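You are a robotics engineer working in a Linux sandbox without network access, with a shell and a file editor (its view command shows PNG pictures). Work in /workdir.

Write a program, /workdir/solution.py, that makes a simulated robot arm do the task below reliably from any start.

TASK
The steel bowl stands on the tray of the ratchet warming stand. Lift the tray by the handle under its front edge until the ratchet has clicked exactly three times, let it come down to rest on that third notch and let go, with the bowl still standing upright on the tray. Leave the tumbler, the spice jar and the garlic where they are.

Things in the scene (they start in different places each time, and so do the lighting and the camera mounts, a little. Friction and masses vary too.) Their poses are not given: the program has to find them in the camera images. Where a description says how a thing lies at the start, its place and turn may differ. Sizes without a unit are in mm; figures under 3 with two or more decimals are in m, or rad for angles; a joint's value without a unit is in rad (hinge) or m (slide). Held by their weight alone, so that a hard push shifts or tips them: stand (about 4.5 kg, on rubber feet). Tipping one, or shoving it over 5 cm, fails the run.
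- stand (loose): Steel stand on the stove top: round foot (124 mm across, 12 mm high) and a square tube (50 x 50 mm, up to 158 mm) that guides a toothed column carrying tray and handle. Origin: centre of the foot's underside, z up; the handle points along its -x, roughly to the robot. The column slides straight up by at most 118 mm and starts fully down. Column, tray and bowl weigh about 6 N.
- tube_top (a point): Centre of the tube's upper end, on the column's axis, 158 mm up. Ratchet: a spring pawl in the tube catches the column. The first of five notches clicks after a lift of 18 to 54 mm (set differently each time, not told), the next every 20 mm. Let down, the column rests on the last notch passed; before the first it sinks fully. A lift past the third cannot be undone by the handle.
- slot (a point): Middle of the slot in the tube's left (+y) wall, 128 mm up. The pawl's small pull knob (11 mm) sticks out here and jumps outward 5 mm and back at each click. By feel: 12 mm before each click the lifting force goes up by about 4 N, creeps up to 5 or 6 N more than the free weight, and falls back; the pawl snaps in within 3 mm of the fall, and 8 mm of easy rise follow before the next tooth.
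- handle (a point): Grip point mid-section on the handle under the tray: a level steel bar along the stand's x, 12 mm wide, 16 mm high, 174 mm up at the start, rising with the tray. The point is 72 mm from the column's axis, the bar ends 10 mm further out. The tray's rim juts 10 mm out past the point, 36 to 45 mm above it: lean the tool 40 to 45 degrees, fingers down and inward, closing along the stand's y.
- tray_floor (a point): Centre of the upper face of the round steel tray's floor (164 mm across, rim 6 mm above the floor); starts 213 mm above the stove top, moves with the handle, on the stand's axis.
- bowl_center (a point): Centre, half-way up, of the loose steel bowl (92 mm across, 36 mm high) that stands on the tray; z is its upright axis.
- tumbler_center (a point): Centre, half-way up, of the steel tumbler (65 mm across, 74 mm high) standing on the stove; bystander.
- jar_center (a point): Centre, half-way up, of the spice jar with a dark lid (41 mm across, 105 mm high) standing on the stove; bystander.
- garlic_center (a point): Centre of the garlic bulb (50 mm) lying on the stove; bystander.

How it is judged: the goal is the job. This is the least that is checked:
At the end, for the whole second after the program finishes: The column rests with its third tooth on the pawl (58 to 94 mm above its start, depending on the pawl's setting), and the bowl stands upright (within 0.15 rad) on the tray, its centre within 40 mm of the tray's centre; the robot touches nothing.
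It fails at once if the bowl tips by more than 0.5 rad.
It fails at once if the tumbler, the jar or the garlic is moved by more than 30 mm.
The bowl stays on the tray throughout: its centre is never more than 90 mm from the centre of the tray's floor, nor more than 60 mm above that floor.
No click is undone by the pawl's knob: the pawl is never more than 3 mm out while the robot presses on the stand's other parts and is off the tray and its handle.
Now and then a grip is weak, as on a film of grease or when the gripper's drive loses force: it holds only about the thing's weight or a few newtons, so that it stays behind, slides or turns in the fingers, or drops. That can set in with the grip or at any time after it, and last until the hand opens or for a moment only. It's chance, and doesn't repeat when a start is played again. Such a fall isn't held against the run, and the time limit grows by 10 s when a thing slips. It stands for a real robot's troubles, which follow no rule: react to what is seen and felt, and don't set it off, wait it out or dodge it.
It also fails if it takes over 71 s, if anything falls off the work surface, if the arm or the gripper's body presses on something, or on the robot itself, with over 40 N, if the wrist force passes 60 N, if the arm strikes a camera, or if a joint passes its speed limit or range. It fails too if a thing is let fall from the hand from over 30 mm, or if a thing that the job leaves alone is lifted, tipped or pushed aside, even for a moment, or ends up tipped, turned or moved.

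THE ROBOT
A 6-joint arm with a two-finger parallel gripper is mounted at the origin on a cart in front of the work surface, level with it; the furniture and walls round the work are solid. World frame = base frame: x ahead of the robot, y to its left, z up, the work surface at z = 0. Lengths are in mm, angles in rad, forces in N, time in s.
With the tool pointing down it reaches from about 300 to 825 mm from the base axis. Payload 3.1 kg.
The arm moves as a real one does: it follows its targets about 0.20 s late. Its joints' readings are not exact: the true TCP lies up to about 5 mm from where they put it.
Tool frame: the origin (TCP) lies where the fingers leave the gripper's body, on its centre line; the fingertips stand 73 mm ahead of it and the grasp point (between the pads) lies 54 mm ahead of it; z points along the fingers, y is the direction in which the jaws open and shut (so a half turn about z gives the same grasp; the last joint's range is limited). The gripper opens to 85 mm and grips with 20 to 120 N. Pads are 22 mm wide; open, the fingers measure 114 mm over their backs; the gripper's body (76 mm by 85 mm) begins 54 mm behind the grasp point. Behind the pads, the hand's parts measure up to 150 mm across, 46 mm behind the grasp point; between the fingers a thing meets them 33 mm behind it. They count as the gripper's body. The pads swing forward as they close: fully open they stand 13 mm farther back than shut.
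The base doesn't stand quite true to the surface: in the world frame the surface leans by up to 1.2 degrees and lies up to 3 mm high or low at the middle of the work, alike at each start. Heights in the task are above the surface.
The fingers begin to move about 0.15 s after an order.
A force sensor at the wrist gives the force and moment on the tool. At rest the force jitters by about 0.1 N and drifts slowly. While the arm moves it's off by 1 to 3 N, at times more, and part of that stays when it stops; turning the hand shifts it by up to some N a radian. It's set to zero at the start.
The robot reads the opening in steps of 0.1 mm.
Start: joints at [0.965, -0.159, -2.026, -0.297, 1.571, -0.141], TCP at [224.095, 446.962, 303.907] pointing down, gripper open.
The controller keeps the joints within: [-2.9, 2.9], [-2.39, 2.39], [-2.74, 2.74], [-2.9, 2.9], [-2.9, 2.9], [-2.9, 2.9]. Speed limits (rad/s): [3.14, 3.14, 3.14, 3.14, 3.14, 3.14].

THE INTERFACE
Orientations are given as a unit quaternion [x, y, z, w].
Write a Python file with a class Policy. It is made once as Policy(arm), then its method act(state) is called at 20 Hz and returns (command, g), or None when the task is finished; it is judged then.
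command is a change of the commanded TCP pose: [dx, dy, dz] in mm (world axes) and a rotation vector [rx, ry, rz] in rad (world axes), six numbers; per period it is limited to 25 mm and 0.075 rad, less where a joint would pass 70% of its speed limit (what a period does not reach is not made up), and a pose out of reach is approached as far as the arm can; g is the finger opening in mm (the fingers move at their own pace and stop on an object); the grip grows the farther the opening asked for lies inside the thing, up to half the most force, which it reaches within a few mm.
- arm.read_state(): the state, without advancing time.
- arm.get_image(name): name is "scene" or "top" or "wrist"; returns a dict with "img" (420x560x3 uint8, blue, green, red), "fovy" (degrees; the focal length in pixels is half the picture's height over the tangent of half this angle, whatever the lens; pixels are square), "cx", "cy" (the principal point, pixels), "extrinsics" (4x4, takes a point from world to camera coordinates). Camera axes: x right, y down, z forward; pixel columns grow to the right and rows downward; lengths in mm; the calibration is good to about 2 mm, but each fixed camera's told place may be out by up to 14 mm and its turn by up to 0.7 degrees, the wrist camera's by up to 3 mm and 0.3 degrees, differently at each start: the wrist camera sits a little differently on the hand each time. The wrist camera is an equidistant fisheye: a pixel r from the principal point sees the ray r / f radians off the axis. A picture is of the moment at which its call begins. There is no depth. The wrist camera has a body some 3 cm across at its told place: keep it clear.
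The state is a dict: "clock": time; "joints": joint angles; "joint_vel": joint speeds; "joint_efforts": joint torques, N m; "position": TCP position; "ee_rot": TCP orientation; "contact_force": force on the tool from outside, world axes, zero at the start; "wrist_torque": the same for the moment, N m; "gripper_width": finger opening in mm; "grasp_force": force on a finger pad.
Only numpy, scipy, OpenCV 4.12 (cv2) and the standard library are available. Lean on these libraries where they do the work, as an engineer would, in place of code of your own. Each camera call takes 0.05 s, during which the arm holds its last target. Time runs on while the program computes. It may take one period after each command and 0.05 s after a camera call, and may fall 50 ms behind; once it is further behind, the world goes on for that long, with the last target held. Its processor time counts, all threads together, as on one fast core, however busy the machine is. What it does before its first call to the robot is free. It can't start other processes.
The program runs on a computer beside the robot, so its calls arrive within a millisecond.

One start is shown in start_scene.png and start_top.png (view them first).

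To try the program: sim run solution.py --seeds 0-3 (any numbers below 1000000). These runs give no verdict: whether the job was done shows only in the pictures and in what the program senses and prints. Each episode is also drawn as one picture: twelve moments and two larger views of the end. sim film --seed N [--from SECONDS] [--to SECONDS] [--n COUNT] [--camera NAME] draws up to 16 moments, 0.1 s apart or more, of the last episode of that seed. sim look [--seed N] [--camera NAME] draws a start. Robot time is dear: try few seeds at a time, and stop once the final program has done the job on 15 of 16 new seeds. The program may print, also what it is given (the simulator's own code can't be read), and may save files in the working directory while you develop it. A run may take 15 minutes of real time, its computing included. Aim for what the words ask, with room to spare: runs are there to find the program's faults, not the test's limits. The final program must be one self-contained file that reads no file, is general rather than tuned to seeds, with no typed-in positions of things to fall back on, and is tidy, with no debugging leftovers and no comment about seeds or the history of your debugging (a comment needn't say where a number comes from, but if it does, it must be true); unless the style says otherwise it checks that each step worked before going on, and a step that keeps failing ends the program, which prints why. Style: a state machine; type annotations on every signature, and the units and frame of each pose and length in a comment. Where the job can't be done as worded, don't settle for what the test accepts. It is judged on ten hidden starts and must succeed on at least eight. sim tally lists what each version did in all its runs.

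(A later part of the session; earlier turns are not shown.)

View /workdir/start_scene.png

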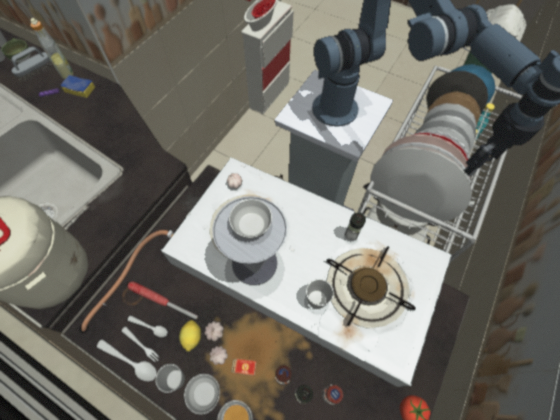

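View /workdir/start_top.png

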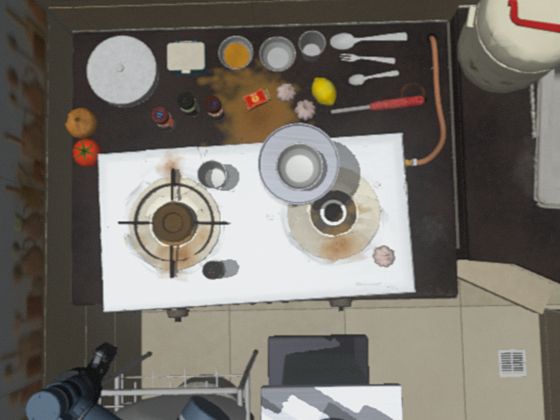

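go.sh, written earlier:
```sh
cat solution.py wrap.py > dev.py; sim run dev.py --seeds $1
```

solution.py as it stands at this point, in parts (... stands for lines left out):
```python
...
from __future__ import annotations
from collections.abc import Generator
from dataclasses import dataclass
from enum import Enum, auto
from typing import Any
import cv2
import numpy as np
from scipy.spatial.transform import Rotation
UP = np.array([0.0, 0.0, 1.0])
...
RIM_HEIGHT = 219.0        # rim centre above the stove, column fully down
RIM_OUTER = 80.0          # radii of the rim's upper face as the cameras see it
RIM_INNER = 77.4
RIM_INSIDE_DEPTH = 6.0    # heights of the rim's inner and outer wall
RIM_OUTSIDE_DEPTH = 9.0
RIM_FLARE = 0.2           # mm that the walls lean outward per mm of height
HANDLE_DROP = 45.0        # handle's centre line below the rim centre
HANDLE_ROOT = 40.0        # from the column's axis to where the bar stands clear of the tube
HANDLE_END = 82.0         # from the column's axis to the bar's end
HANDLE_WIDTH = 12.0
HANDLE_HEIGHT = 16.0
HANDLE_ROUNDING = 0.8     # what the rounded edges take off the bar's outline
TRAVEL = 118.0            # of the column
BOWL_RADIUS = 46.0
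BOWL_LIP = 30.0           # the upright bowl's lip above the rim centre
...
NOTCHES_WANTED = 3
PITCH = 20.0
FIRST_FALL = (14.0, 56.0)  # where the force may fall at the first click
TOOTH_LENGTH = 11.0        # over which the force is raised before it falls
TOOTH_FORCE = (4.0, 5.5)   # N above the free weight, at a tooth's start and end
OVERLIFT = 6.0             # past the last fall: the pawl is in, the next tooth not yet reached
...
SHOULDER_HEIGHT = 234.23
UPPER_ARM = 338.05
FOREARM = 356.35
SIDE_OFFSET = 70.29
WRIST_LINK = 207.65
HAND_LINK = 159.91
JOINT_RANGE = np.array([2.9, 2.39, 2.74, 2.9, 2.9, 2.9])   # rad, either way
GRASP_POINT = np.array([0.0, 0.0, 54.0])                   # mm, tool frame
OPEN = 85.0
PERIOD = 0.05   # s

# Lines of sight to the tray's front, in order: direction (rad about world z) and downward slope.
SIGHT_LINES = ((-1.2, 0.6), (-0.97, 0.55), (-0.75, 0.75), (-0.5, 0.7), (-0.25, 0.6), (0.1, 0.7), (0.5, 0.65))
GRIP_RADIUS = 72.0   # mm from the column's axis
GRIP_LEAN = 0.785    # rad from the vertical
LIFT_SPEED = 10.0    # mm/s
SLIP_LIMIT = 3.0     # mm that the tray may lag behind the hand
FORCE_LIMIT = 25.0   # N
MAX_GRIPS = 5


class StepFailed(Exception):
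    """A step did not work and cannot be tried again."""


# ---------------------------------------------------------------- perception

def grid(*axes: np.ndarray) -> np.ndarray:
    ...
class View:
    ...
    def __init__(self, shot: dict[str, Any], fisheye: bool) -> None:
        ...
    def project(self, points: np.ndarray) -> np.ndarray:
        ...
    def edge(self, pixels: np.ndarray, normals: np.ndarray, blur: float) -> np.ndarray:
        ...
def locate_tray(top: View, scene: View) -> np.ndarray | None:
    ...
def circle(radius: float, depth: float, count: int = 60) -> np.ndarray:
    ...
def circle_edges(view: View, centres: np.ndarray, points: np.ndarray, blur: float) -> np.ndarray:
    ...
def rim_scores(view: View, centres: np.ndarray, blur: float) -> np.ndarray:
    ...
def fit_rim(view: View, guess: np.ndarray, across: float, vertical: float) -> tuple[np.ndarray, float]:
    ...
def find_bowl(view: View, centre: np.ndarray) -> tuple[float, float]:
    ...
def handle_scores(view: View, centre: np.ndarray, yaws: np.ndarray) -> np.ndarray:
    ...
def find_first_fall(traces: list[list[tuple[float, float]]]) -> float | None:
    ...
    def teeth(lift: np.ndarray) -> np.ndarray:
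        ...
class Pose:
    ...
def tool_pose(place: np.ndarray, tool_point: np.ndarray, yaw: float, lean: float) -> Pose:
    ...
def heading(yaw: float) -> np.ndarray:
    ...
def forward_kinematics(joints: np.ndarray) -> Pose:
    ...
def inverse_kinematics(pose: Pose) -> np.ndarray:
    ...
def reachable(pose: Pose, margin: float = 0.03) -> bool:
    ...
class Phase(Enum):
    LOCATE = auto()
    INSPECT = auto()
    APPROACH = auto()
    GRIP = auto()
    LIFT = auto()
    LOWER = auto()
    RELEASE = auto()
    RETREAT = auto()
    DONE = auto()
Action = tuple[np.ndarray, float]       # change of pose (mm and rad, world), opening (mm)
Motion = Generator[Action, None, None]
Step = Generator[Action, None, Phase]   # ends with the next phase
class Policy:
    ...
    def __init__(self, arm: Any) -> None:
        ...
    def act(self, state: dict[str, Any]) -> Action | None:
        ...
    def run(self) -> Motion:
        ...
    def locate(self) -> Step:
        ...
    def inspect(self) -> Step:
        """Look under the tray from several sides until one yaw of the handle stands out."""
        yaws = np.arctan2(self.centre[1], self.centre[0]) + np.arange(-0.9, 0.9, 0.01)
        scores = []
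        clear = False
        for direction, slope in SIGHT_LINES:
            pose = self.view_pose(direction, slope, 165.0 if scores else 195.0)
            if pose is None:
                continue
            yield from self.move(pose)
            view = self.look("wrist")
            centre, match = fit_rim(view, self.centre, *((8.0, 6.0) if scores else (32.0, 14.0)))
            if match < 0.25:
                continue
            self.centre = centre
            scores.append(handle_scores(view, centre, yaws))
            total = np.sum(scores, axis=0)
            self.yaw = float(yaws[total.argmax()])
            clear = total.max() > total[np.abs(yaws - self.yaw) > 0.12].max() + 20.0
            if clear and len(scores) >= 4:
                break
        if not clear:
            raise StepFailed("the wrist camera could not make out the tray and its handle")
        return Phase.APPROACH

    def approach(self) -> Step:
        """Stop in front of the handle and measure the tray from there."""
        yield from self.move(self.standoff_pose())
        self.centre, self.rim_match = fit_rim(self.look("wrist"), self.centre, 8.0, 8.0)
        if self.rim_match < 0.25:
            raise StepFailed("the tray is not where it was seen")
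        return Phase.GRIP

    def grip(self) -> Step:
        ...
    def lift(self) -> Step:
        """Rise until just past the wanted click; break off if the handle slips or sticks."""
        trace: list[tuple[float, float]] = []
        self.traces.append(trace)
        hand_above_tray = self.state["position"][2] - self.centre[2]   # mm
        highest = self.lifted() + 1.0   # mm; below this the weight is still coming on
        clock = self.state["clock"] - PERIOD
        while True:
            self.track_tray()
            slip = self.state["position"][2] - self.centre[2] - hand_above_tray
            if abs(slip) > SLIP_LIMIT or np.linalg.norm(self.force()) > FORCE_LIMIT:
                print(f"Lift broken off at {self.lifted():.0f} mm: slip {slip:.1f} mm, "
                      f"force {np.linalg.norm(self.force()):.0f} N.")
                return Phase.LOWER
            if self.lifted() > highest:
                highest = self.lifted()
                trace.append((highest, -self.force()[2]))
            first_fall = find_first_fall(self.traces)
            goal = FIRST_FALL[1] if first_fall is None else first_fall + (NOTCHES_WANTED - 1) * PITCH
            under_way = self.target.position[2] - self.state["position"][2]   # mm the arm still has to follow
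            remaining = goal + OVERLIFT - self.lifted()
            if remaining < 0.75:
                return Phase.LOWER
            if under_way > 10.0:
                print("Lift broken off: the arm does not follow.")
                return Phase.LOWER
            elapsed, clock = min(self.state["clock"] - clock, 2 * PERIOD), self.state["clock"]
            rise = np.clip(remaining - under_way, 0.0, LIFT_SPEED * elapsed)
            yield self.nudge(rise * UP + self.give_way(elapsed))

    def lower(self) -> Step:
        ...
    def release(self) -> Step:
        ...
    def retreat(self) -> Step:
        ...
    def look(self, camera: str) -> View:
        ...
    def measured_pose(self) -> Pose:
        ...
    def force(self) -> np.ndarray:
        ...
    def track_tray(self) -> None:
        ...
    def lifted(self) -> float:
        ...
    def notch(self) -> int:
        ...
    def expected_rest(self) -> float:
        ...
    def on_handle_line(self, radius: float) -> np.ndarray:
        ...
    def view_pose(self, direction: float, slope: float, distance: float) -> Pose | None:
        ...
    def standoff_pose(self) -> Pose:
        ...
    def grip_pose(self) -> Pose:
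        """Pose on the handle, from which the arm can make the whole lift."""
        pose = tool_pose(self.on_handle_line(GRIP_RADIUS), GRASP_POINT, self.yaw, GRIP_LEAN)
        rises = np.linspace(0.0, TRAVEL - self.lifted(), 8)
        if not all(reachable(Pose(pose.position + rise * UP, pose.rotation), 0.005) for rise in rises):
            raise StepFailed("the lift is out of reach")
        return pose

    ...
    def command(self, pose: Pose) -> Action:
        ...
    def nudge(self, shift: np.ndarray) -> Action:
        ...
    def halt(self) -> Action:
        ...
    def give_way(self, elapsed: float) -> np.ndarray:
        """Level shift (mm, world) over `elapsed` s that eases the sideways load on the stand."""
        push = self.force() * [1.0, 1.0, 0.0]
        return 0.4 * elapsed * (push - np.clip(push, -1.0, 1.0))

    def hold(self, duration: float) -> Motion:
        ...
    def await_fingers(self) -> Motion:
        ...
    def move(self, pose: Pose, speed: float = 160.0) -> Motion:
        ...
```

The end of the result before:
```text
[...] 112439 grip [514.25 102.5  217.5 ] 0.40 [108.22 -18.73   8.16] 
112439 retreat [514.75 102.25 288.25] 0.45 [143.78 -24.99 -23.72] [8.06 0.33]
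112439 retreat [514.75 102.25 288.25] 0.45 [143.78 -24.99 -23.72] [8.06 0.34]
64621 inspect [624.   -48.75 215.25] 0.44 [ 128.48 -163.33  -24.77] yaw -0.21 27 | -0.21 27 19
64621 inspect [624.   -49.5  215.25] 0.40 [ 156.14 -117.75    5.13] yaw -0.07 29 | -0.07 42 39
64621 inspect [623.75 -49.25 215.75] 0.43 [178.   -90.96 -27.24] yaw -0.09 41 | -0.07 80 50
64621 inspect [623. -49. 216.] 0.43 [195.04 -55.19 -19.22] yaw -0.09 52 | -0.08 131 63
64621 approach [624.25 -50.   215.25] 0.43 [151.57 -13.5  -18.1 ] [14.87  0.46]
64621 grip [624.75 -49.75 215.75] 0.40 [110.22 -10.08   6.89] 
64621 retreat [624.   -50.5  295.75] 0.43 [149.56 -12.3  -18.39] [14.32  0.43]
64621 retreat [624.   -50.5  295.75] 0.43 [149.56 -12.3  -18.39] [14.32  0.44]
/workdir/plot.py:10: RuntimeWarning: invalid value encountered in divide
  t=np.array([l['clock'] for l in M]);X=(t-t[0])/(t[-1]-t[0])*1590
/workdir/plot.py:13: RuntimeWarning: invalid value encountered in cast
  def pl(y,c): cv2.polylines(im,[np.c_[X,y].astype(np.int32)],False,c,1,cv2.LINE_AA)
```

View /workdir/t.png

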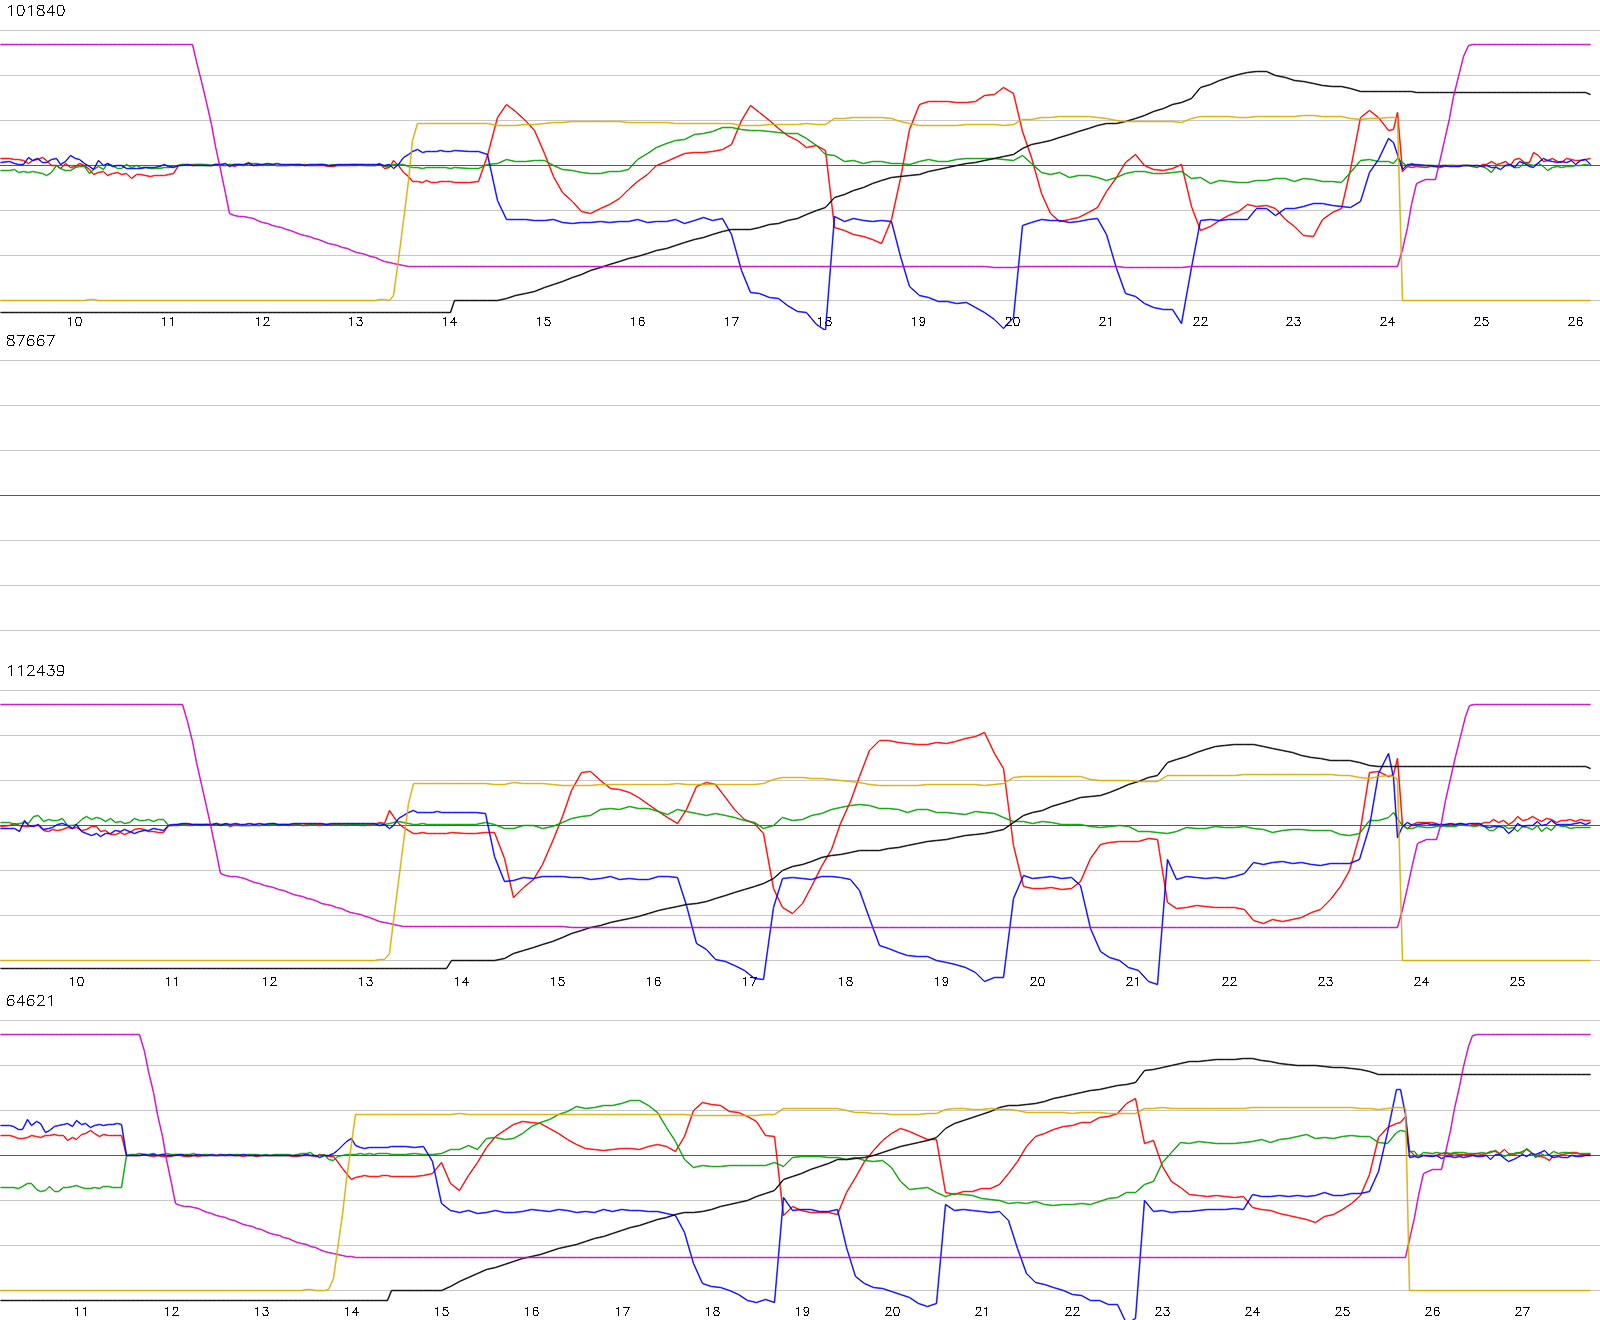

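```bash
cd /workdir; python3 -c "
from solution import *
import pickle
np.set_printoptions(precision=2,suppress=True,linewidth=170)
for c,yaw in [((504.5,105),.23),((500,93),.3),((495,100),.3),((500,80),.2)]:
  print(c,yaw,np.arange(.6,1.1,.05))
  for r in(72,68,64,60,56):
    print(r,np.array([100*min((JOINT_RANGE-abs(inverse_kinematics(tool_pose(np.r_[c,168+h]-r*heading(yaw),GRASP_POINT,yaw,l)))).min() for h in range(0,105,10)) for l in np.arange(.6,1.1,.05)]).round(1))
L=pickle.load(open('d/r_112439.pkl','rb'))[0];L=[l for l in L if l['ph'] in('lift','lower')]
for l in L[::2]: print('%.1f'%l['clock'],l['tgt']-L[0]['tgt'],l['position']-L[0]['tgt'],l['c']-L[0]['c'],l['f'],l['wrist_torque']-L[0]['wrist_torque'],l['joint_vel'][1:4]*100)
"
```

View /workdir/d/v_101840.png

```text
(504.5, 105) 0.23 [0.6  0.65 0.7  0.75 0.8  0.85 0.9  0.95 1.   1.05 1.1 ]
72 [  0.6  -0.3  -1.   -1.5  -1.8  -1.9  -1.7  -1.2  -1.2  -9.6 -17. ]
68 [  1.8   0.9   0.2  -0.3  -0.6  -0.6  -0.4   0.1   0.5  -7.9 -15.3]
64 [  3.1   2.1   1.4   0.9   0.7   0.6   0.8   1.3   2.2  -6.2 -13.6]
60 [  4.3   3.4   2.7   2.2   1.9   1.9   2.1   2.6   3.7  -4.5 -12. ]
56 [  5.5   4.6   3.9   3.4   3.2   3.1   3.4   3.8   5.   -2.9 -10.4]
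(500, 93) 0.3 [0.6  0.65 0.7  0.75 0.8  0.85 0.9  0.95 1.   1.05 1.1 ]
72 [ -1.6  -2.6  -3.5  -4.1  -4.5  -4.6  -4.5  -4.2  -3.2  -9.  -16.6]
68 [ -0.4  -1.4  -2.2  -2.8  -3.2  -3.3  -3.2  -2.9  -1.9  -7.3 -15. ]
64 [  0.8  -0.2  -1.   -1.6  -1.9  -2.1  -2.   -1.6  -0.6  -5.7 -13.3]
60 [  2.    1.1   0.2  -0.3  -0.7  -0.8  -0.7  -0.3   0.6  -4.1 -11.7]
56 [  3.3   2.3   1.5   0.9   0.6   0.5   0.6   1.    1.9  -2.5 -10.2]
(495, 100) 0.3 [0.6  0.65 0.7  0.75 0.8  0.85 0.9  0.95 1.   1.05 1.1 ]
72 [ -2.7  -3.7  -4.6  -5.1  -5.5  -5.7  -5.6  -5.2  -4.2 -11.4 -19. ]
68 [ -1.5  -2.5  -3.3  -3.9  -4.3  -4.4  -4.3  -3.9  -2.9  -9.7 -17.3]
64 [ -0.3  -1.3  -2.1  -2.6  -3.   -3.1  -3.   -2.6  -1.6  -8.  -15.6]
60 [  0.9  -0.   -0.8  -1.4  -1.8  -1.9  -1.8  -1.4  -0.4  -6.3 -13.9]
56 [  2.2   1.2   0.4  -0.1  -0.5  -0.6  -0.5  -0.1   0.9  -4.7 -12.3]
(500, 80) 0.2 [0.6  0.65 0.7  0.75 0.8  0.85 0.9  0.95 1.   1.05 1.1 ]
72 [ -2.2  -3.2  -3.9  -4.4  -4.7  -4.8  -4.7  -4.2  -4.7 -13.2 -20.5]
68 [ -1.   -1.9  -2.7  -3.2  -3.5  -3.5  -3.4  -2.9  -2.9 -11.4 -18.8]
64 [  0.3  -0.7  -1.4  -1.9  -2.2  -2.3  -2.1  -1.7  -1.2  -9.6 -17. ]
60 [  1.5   0.5  -0.2  -0.7  -1.   -1.   -0.9  -0.4   0.6  -7.9 -15.3]
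56 [  2.7   1.8   1.1   0.5   0.3   0.2   0.4   0.9   2.   -6.2 -13.7]
14.0 [0. 0. 0.] [-0.13  0.59 -0.11] [0. 0. 0.] [-0.86  0.08  1.34] [0. 0. 0.] [0.07 0.04 0.04]
14.2 [0. 0. 2.] [-0.14  0.6  -0.1 ] [0. 0. 0.] [-0.92  0.09  1.43] [ 0.01  0.01 -0.02] [-0.01 -0.03  0.04]
14.4 [0. 0. 4.] [-0.    0.59  0.03] [0. 0. 0.] [-0.86  0.05 -3.49] [ 0.18  0.57 -0.07] [-4.93 -0.37  7.28]
14.6 [-0.39  0.    6.  ] [0.43 0.65 2.33] [0.5  0.   2.25] [-8.01 -0.37 -6.19] [ 0.12  1.85 -0.35] [-6.74 -0.34  4.74]
14.8 [-0.83  0.    8.  ] [0.29 0.59 4.62] [0.25 0.   4.5 ] [-6.05 -0.05 -5.94] [ 0.17  1.61 -0.25] [-6.03 -1.08  4.54]
15.0 [-1.  0. 10.] [0.06 0.51 6.94] [0.25 0.   7.  ] [-1.82 -0.16 -5.77] [ 0.21  1.12 -0.11] [-6.85 -1.33  4.55]
15.2 [-0.89  0.   12.  ] [-0.26  0.4   9.54] [-0.25 -0.25  9.75] [ 3.78  0.69 -5.81] [0.29 0.35 0.08] [-6.58 -1.21  4.76]
15.4 [-0.49  0.   14.  ] [-0.38  0.35 11.72] [-0.25 -0.25 12.  ] [ 5.99  1.09 -6.08] [0.33 0.07 0.18] [-5.93 -0.65  5.15]
15.6 [-0.21  0.07 16.  ] [-0.26  0.26 13.58] [ 0.   -0.5  13.75] [ 4.06  1.88 -5.74] [0.45 0.31 0.27] [-5.75 -0.64  5.5 ]
15.8 [ 0.01  0.14 18.  ] [-0.21  0.25 15.34] [ 0.  -0.5 15.5] [ 3.58  2.01 -5.98] [0.47 0.34 0.27] [-5.76 -0.49  5.38]
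16.0 [ 0.15  0.21 20.  ] [-0.12  0.28 17.16] [ 0.   -0.25 17.25] [ 2.29  1.87 -6.01] [0.46 0.46 0.2 ] [-5.77 -0.47  5.34]
16.2 [ 0.17  0.23 22.  ] [-0.01  0.29 19.06] [ 0.   -0.25 19.  ] [ 0.8   1.13 -5.73] [0.43 0.66 0.13] [-5.85 -0.46  5.38]
16.4 [ 0.19  0.28 24.  ] [ 0.06  0.27 20.64] [ 0.   -0.25 20.5 ] [ 1.7   1.45 -8.9 ] [0.52 0.84 0.19] [-5.04 -0.52  6.73]
16.6 [ 0.47  0.29 26.  ] [ 0.1   0.24 21.8 ] [ 0.   -0.25 21.75] [  4.71   1.09 -13.81] [0.55 1.01 0.21] [-5.81 -0.47  5.12]
16.8 [ 0.69  0.31 28.  ] [ 0.17  0.22 24.08] [ 0.25 -0.25 24.  ] [  3.03   1.07 -15.22] [0.59 1.43 0.19] [-6.07 -0.25  5.13]
17.0 [ 0.72  0.31 30.  ] [ 0.33  0.24 26.37] [ 0.5 -0.5 26. ] [  0.59   0.54 -16.2 ] [0.55 1.93 0.06] [-6.   -0.25  6.57]
17.2 [ 0.72  0.31 32.  ] [ 0.49  0.25 28.55] [ 0.75 -0.25 28.25] [ -0.93  -0.36 -17.15] [ 0.48  2.31 -0.02] [-5.49 -0.37  5.9 ]
17.4 [ 0.16  0.31 34.  ] [ 0.62  0.29 33.03] [ 1.   -0.25 33.25] [-9.14  0.83 -5.94] [ 0.36  2.41 -0.13] [-6.77  0.18  5.74]
17.6 [-0.51  0.31 36.  ] [ 0.37  0.24 35.29] [ 0.75 -0.25 35.5 ] [-8.76  0.63 -5.96] [ 0.37  2.26 -0.09] [-6.27 -0.64  5.03]
17.8 [-0.88  0.32 38.  ] [ 0.07  0.15 37.62] [ 0.5 -0.5 38. ] [-4.65  1.33 -5.75] [0.44 1.8  0.05] [-6.41 -0.65  5.03]
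18.0 [-0.95  0.39 40.  ] [-0.15  0.09 39.1 ] [ 0.25 -0.5  39.25] [ 0.17  1.99 -5.88] [0.53 1.02 0.26] [-5.48 -0.61  5.93]
18.2 [-0.71  0.49 42.  ] [-0.3   0.03 40.19] [ 0.  -0.5 40.5] [ 5.36  2.26 -7.24] [0.62 0.36 0.44] [-4.68 -0.76  6.46]
18.4 [-0.09  0.57 44.  ] [-0.33 -0.01 40.56] [-0.25 -0.5  40.5 ] [  9.41   1.82 -13.44] [0.72 0.39 0.59] [-4.67 -0.39  6.8 ]
18.6 [ 0.57  0.63 46.  ] [-0.21  0.02 41.85] [-0.25 -0.5  41.75] [  9.16   1.7  -14.2 ] [0.72 0.4  0.57] [-5.15 -0.08  5.74]
18.8 [ 1.21  0.68 48.  ] [-0.1   0.03 43.22] [-0.25 -0.5  43.  ] [  8.96   1.72 -14.6 ] [0.71 0.38 0.57] [-5.15  0.05  5.65]
19.0 [ 1.85  0.73 50.  ] [ 0.01  0.05 44.53] [-0.25 -0.5  44.25] [  9.15   1.44 -15.1 ] [0.72 0.38 0.53] [-5.3  -0.14  6.1 ]
19.2 [ 2.51  0.76 52.  ] [ 0.09  0.06 45.84] [ 0.  -0.5 45.5] [  9.23   1.31 -15.45] [0.72 0.32 0.54] [-5.42 -0.09  6.  ]
19.4 [ 3.2   0.78 54.  ] [ 0.17  0.05 47.02] [ 0.  -0.5 46.5] [  9.85   1.5  -16.38] [0.75 0.32 0.58] [-5.55  0.01  6.46]
19.6 [ 3.85  0.81 56.  ] [ 0.38  0.09 48.31] [ 0.   -0.5  47.75] [  7.97   1.28 -16.98] [0.75 0.51 0.51] [-4.52  0.19  5.96]
19.8 [ 4.01  0.81 58.  ] [ 0.76  0.28 51.27] [ 0.5  -0.25 51.  ] [-2.31  0.39 -8.2 ] [0.47 0.81 0.25] [-7.6  3.5 -8.1]
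20.0 [ 3.54  0.81 60.  ] [ 1.81  0.5  55.12] [ 2.   -0.25 54.5 ] [-7.05  0.22 -5.89] [ 0.3   1.77 -0.04] [-5.37  0.45  5.44]
20.2 [ 3.06  0.81 62.  ] [ 1.76  0.48 57.26] [ 1.75 -0.25 56.75] [-6.96  0.31 -5.76] [ 0.31  1.76 -0.03] [-6.01  0.02  5.4 ]
20.4 [ 2.57  0.81 64.  ] [ 1.63  0.47 59.6 ] [ 1.75 -0.25 59.  ] [-7.01  0.04 -5.79] [ 0.29  1.79 -0.03] [-6.06  0.04  5.32]
20.6 [ 2.25  0.81 66.  ] [ 1.51  0.42 60.93] [ 1.5  -0.25 60.5 ] [ -3.73  -0.15 -11.52] [0.43 1.9  0.03] [-5.03 -0.33  7.22]
20.8 [ 2.17  0.81 68.  ] [ 1.36  0.36 62.71] [ 1.5  -0.25 62.  ] [ -1.93  -0.18 -14.72] [0.45 1.99 0.06] [-6.    0.02  5.1 ]
21.0 [ 2.1   0.81 70.  ] [ 1.55  0.4  65.44] [ 1.75 -0.25 65.  ] [ -1.78  -0.18 -15.79] [0.44 2.22 0.03] [-5.68  1.19  5.05]
21.2 [ 2.05  0.81 72.  ] [ 1.86  0.44 68.09] [ 2.   -0.25 67.5 ] [ -1.55  -0.67 -17.33] [ 0.43  2.57 -0.03] [-4.99  0.6   6.06]
21.4 [ 1.72  0.81 74.  ] [ 2.24  0.57 73.15] [ 2.75  0.   73.  ] [-8.6  -0.96 -3.78] [ 0.15  2.46 -0.22] [-7.79  2.98  2.8 ]
21.6 [ 1.06  0.81 76.  ] [ 2.13  0.54 75.74] [ 2.75  0.   75.5 ] [-9.2  -0.25 -5.77] [ 0.17  2.71 -0.2 ] [-5.99 -0.09  5.42]
21.8 [ 0.74  0.81 75.88] [ 1.82  0.48 78.09] [ 2.5  -0.25 78.  ] [-9.04 -0.38 -5.91] [ 0.18  2.66 -0.17] [-6.12  0.12  5.42]
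22.0 [ 0.08  0.81 73.38] [ 1.59  0.44 79.67] [ 2.25 -0.25 79.5 ] [-9.13 -0.27 -5.95] [ 0.2   2.67 -0.18] [-0.18  0.   -0.31]
22.2 [-0.58  0.81 70.68] [ 1.6   0.44 79.67] [ 2.25 -0.25 79.75] [-9.4  -0.13 -5.43] [ 0.16  2.67 -0.17] [ 2.73 -0.37 -4.86]
22.4 [-1.36  0.81 68.13] [ 1.72  0.47 78.91] [ 2.5  -0.25 79.  ] [-10.97  -0.45  -4.37] [ 0.11  2.98 -0.25] [ 6.   -0.12 -6.97]
22.6 [-2.13  0.81 66.13] [ 1.92  0.48 77.62] [ 2.75 -0.25 77.75] [-10.67  -0.67  -4.08] [ 0.07  2.8  -0.28] [ 5.81 -0.25 -7.04]
22.8 [-2.88  0.81 64.83] [ 1.25  0.67 75.51] [ 2.    0.   75.75] [-10.23  -0.52  -4.15] [ 0.08  2.64 -0.27] [ 4.64 -1.27 -5.78]
23.0 [-3.56  0.81 64.03] [ 0.55  0.71 73.89] [ 1.5  0.  74.5] [-9.4  -0.56 -4.45] [ 0.07  2.44 -0.24] [ 2.84 -1.09 -3.98]
23.2 [-4.09  0.81 63.23] [ 0.05  0.58 73.08] [ 0.75  0.   73.75] [-6.86 -1.02 -4.33] [ 0.04  2.06 -0.2 ] [ 1.7  -0.73 -2.61]
23.4 [-4.26  0.8  62.43] [-0.43  0.46 72.34] [ 0.25  0.   73.25] [-1.18 -0.9  -3.78] [ 0.02  1.28 -0.06] [ 3.47 -2.39 -3.99]
```

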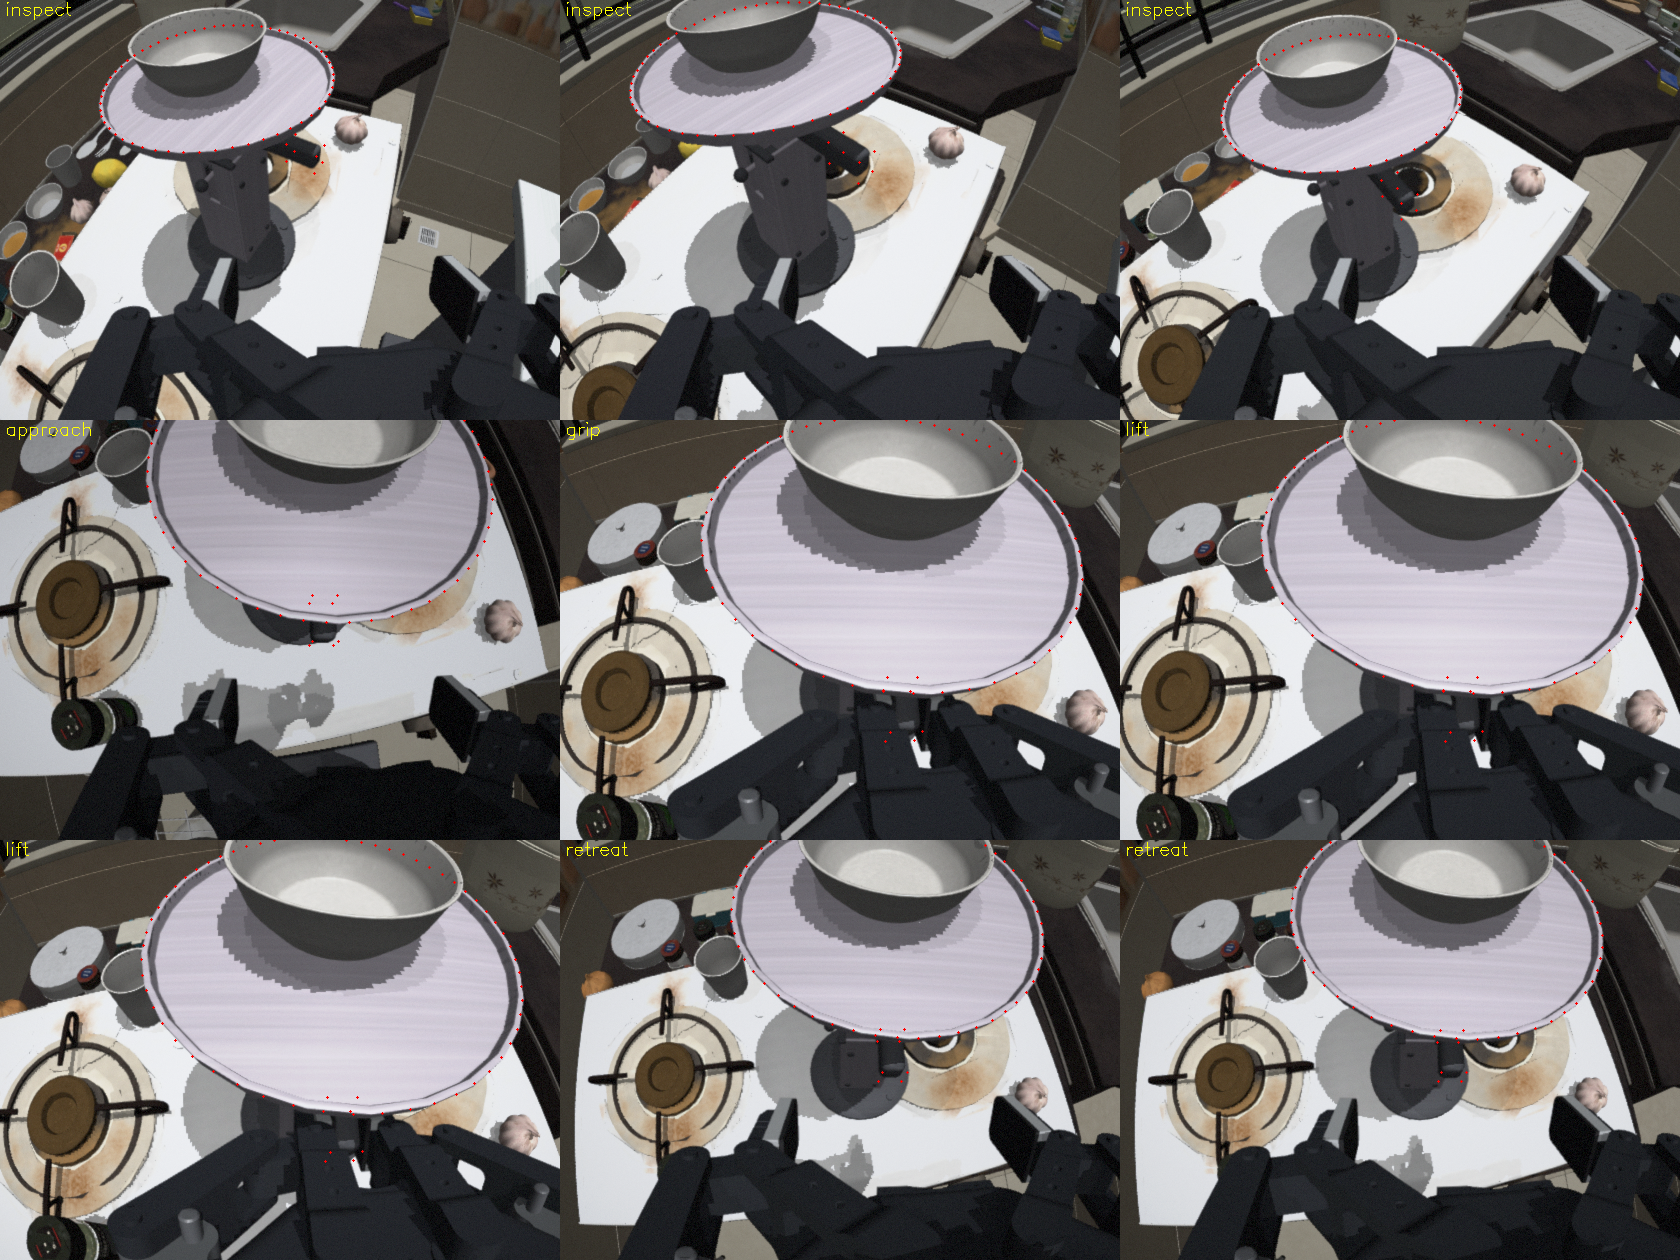

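```bash
cd /workdir; cat > ed.py <<'E'
s=open('solution.py').read()
def rep(a,b):
    global s
    assert s.count(a)==1,a
    s=s.replace(a,b);open('solution.py','w').write(s)
E
python3 - <<'E'
from ed import rep
rep('''GRIP_RADIUS = 72.0   # mm from the column's axis
GRIP_LEAN = 0.785    # rad from the vertical
''','''# Grips, best first: mm from the column's axis and lean from the vertical (rad). The deeper,
# flatter ones keep as clear of the rim and serve where the stand is too near for the elbow.
GRIP_CHOICES = ((72.0, 0.785), (68.0, 0.86), (64.0, 0.93), (60.0, 0.98), (57.0, 1.0))
LONGEST_LIFT = 102.0  # mm
''')
rep('''        pose = tool_pose(self.on_handle_line(GRIP_RADIUS), GRASP_POINT, self.yaw, GRIP_LEAN)
        rises = np.linspace(0.0, TRAVEL - self.lifted(), 8)
        if not all(reachable(Pose(pose.position + rise * UP, pose.rotation), 0.005) for rise in rises):
            raise StepFailed("the lift is out of reach")
        return pose
''','''        rises = np.linspace(0.0, LONGEST_LIFT - self.lifted(), 8)   # mm
        for radius, lean in GRIP_CHOICES:
            pose = tool_pose(self.on_handle_line(radius), GRASP_POINT, self.yaw, lean)
            if all(reachable(Pose(pose.position + rise * UP, pose.rotation), 0.01) for rise in rises):
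                return pose
        raise StepFailed("the lift is out of reach")
''')
rep('''        """Level shift (mm, world) over `elapsed` s that eases the sideways load on the stand."""
        push = self.force() * [1.0, 1.0, 0.0]
        return 0.4 *''','''        """Level shift (mm, world) over `elapsed` s that keeps the stand from rocking.

        It turns the hand's pull towards the line from the foot's centre to the grip.
        """
        grip = self.target.position + self.target.rotation.apply(GRASP_POINT)   # mm, world
        lever = grip - np.append(self.centre[:2], self.start_height - RIM_HEIGHT)
        push = self.force() - lever * self.force()[2] / lever[2]
        return 0.35 *''')
rep("under_way > 10.0","under_way > 14.0")
rep("np.clip(remaining - under_way, 0.0, LIFT_SPEED * elapsed)","np.clip(remaining - under_way, CREEP_SPEED * elapsed, LIFT_SPEED * elapsed)   # mm")
rep("LIFT_SPEED = 10.0    # mm/s\n","LIFT_SPEED = 10.0    # mm/s\nCREEP_SPEED = 2.0    # mm/s; keeps friction in the joints from stalling the end of the lift\n")
rep('''            raise StepFailed("the tray is not where it was seen")
''','''            raise StepFailed("the tray is not where it was seen")
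        self.start_height = self.centre[2]
''')
rep("if self.rim_match < 0.25","if self.rim_match < MIN_RIM_MATCH");rep("if match < 0.25","if match < MIN_RIM_MATCH")
rep("MAX_GRIPS = 5\n","MAX_GRIPS = 5\nMIN_RIM_MATCH = 0.2\n")
E
(sh go.sh 11;sh go.sh 33; sh go.sh 100-103) | tee out.txt; n=$(awk '/ log /{print $2}' out.txt); python3 plot.py $n
```

View /workdir/t.png

```text
seed 11: stopped at 7.74 s: the program stopped with an error, or used up its computing time (7.74 s, 0.39 s of it while the program computed)
  peaks (forces smoothed over 0.04 s; joint_speed as a share of its limit): {'wrist_N': 0.63, 'joint_speed': 0.38}
  printed:
    Traceback (most recent call last):
      File "/workdir/dev.py", line 654, in act
        a=super().act(st)
      File "/workdir/dev.py", line 343, in act
        return next(self.actions, None)
      File "/workdir/dev.py", line 352, in run
        phase = yield from steps[phase]()
                ^^^^^^^^^^^^^^^^^^^^^^^^^
      File "/workdir/dev.py", line 645, in g
        return (yield from f())
                ^^^^^^^^^^^^^^
      File "/workdir/dev.py", line 396, in approach
        yield from self.move(self.standoff_pose())
                             ~~~~~~~~~~~~~~~~~~^^
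      File "/workdir/dev.py", line 560, in standoff_pose
        for lean in np.arange(GRIP_LEAN, 0.2, -0.04):
                              ^^^^^^^^^
    NameError: name 'GRIP_LEAN' is not defined
      0.0 locate   [0. 0. 0.] yaw 0.00 lifted -219.0 w 85.4 gf 0 m 0.00 [0. 0. 0.] None
      1.2 inspect  [494. 103. 219.] yaw 0.00 lifted 0.0 w 85.0 gf 0 m 0.00 [ 0.01 -0.1  -0.04] None
      7.7 approach [504.   104.5  212.75] yaw 0.23 lifted -6.2 w 85.0 gf 0 m 0.00 [-3.03  4.3  -2.81] None
seed 11 drawn, picture: /workdir/pics/film_14_11.png
1 run
seed 33: stopped at 7.73 s: the program stopped with an error, or used up its computing time (7.73 s, 0.38 s of it while the program computed)
  peaks (forces smoothed over 0.04 s; joint_speed as a share of its limit): {'wrist_N': 0.63, 'joint_speed': 0.38}
  printed:
    Traceback (most recent call last):
      File "/workdir/dev.py", line 654, in act
        a=super().act(st)
      File "/workdir/dev.py", line 343, in act
        return next(self.actions, None)
      File "/workdir/dev.py", line 352, in run
        phase = yield from steps[phase]()
                ^^^^^^^^^^^^^^^^^^^^^^^^^
      File "/workdir/dev.py", line 645, in g
        return (yield from f())
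                ^^^^^^^^^^^^^^
      File "/workdir/dev.py", line 396, in approach
        yield from self.move(self.standoff_pose())
                             ~~~~~~~~~~~~~~~~~~^^
      File "/workdir/dev.py", line 560, in standoff_pose
        for lean in np.arange(GRIP_LEAN, 0.2, -0.04):
                              ^^^^^^^^^
    NameError: name 'GRIP_LEAN' is not defined
      0.0 locate   [0. 0. 0.] yaw 0.00 lifted -219.0 w 85.4 gf 0 m 0.00 [0. 0. 0.] None
      1.2 inspect  [508. 103. 219.] yaw 0.00 lifted 0.0 w 85.0 gf 0 m 0.00 [-0.16 -0.11 -0.25] None
      7.7 approach [512.75 100.5  217.75] yaw -0.17 lifted -1.2 w 85.0 gf 0 m 0.00 [ 0.1   1.16 -1.02] None
seed 33 drawn, picture: /workdir/pics/film_15_33.png
1 run
seed 100: stopped at 8.97 s: the program stopped with an error, or used up its computing time (8.97 s, 0.38 s of it while the program computed)
  peaks (forces smoothed over 0.04 s; joint_speed as a share of its limit): {'wrist_N': 0.63, 'joint_speed': 0.41}
  printed:
    Traceback (most recent call last):
      File "/workdir/dev.py", line 654, in act
        a=super().act(st)
      File "/workdir/dev.py", line 343, in act
        return next(self.actions, None)
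      File "/workdir/dev.py", line 352, in run
        phase = yield from steps[phase]()
                ^^^^^^^^^^^^^^^^^^^^^^^^^
      File "/workdir/dev.py", line 645, in g
        return (yield from f())
                ^^^^^^^^^^^^^^
      File "/workdir/dev.py", line 396, in approach
        yield from self.move(self.standoff_pose())
                             ~~~~~~~~~~~~~~~~~~^^
      File "/workdir/dev.py", line 560, in standoff_pose
        for lean in np.arange(GRIP_LEAN, 0.2, -0.04):
                              ^^^^^^^^^
    NameError: name 'GRIP_LEAN' is not defined
      0.0 locate   [0. 0. 0.] yaw 0.00 lifted -219.0 w 85.4 gf 0 m 0.00 [0. 0. 0.] None
      1.2 inspect  [622.  42. 219.] yaw 0.00 lifted 0.0 w 85.0 gf 0 m 0.00 [ 0.    0.22 -0.06] None
      8.9 approach [620.  50. 215.] yaw -0.32 lifted -4.0 w 85.0 gf 0 m 0.00 [-2.5   1.87 -1.66] None
seed 101: stopped at 8.87 s: the program stopped with an error, or used up its computing time (8.87 s, 0.23 s of it while the program computed)
  peaks (forces smoothed over 0.04 s; joint_speed as a share of its limit): {'wrist_N': 1.27, 'joint_speed': 0.4}
  printed:
    Traceback (most recent call last):
      File "/workdir/dev.py", line 654, in act
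        a=super().act(st)
      File "/workdir/dev.py", line 343, in act
        return next(self.actions, None)
      File "/workdir/dev.py", line 352, in run
        phase = yield from steps[phase]()
                ^^^^^^^^^^^^^^^^^^^^^^^^^
      File "/workdir/dev.py", line 645, in g
        return (yield from f())
                ^^^^^^^^^^^^^^
      File "/workdir/dev.py", line 396, in approach
        yield from self.move(self.standoff_pose())
                             ~~~~~~~~~~~~~~~~~~^^
      File "/workdir/dev.py", line 560, in standoff_pose
        for lean in np.arange(GRIP_LEAN, 0.2, -0.04):
                              ^^^^^^^^^
    NameError: name 'GRIP_LEAN' is not defined
      0.0 locate   [0. 0. 0.] yaw 0.00 lifted -219.0 w 85.4 gf 0 m 0.00 [0. 0. 0.] None
      1.2 inspect  [637. -68. 219.] yaw 0.00 lifted 0.0 w 85.0 gf 0 m 0.00 [-0.06 -0.03 -0.06] None
      8.8 approach [625.   -66.75 214.  ] yaw 0.09 lifted -5.0 w 85.0 gf 0 m 0.00 [ 4.93 -2.02  2.45] None
seed 102: stopped at 8.97 s: the program stopped with an error, or used up its computing time (8.97 s, 0.23 s of it while the program computed)
  peaks (forces smoothed over 0.04 s; joint_speed as a share of its limit): {'wrist_N': 0.63, 'joint_speed': 0.4}
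  printed:
    Traceback (most recent call last):
      File "/workdir/dev.py", line 654, in act
        a=super().act(st)
      File "/workdir/dev.py", line 343, in act
        return next(self.actions, None)
      File "/workdir/dev.py", line 352, in run
        phase = yield from steps[phase]()
                ^^^^^^^^^^^^^^^^^^^^^^^^^
      File "/workdir/dev.py", line 645, in g
        return (yield from f())
                ^^^^^^^^^^^^^^
      File "/workdir/dev.py", line 396, in approach
        yield from self.move(self.standoff_pose())
                             ~~~~~~~~~~~~~~~~~~^^
      File "/workdir/dev.py", line 560, in standoff_pose
        for lean in np.arange(GRIP_LEAN, 0.2, -0.04):
                              ^^^^^^^^^
    NameError: name 'GRIP_LEAN' is not defined
      0.0 locate   [0. 0. 0.] yaw 0.00 lifted -219.0 w 85.4 gf 0 m 0.00 [0. 0. 0.] None
      1.2 inspect  [582.  88. 219.] yaw 0.00 lifted 0.0 w 85.0 gf 0 m 0.00 [ 0.16 -0.04 -0.09] None
      8.9 approach [577.   80.5 215. ] yaw -0.26 lifted -4.0 w 85.0 gf 0 m 0.00 [0.49 0.48 0.13] None
seed 103: stopped at 9.06 s: the program stopped with an error, or used up its computing time (9.06 s, 0.41 s of it while the program computed)
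  peaks (forces smoothed over 0.04 s; joint_speed as a share of its limit): {'wrist_N': 1.28, 'joint_speed': 0.42}
  printed:
    Traceback (most recent call last):
      File "/workdir/dev.py", line 654, in act
        a=super().act(st)
      File "/workdir/dev.py", line 343, in act
        return next(self.actions, None)
      File "/workdir/dev.py", line 352, in run
        phase = yield from steps[phase]()
                ^^^^^^^^^^^^^^^^^^^^^^^^^
      File "/workdir/dev.py", line 645, in g
        return (yield from f())
                ^^^^^^^^^^^^^^
      File "/workdir/dev.py", line 396, in approach
        yield from self.move(self.standoff_pose())
                             ~~~~~~~~~~~~~~~~~~^^
      File "/workdir/dev.py", line 560, in standoff_pose
        for lean in np.arange(GRIP_LEAN, 0.2, -0.04):
                              ^^^^^^^^^
    NameError: name 'GRIP_LEAN' is not defined
      0.0 locate   [0. 0. 0.] yaw 0.00 lifted -219.0 w 85.4 gf 0 m 0.00 [0. 0. 0.] None
      1.2 inspect  [637. -58. 219.] yaw 0.00 lifted 0.0 w 85.0 gf 0 m 0.00 [ 0.07  0.01 -0.32] None
      9.0 approach [633.75 -65.   213.5 ] yaw 0.11 lifted -5.5 w 85.0 gf 0 m 0.00 [-2.68 -1.62  0.62] None
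seed 100 drawn, picture: /workdir/pics/film_19_100.png
seed 101 drawn, picture: /workdir/pics/film_19_101.png
seed 102 drawn, picture: /workdir/pics/film_19_102.png
seed 103 drawn, picture: /workdir/pics/film_19_103.png
4 run
Traceback (most recent call last):
  File "/workdir/plot.py", line 29, in <module>
    cv2.imwrite('t.png',np.vstack(rows))
                        ~~~~~~~~~^^^^^^
ValueError: need at least one array to concatenate
```

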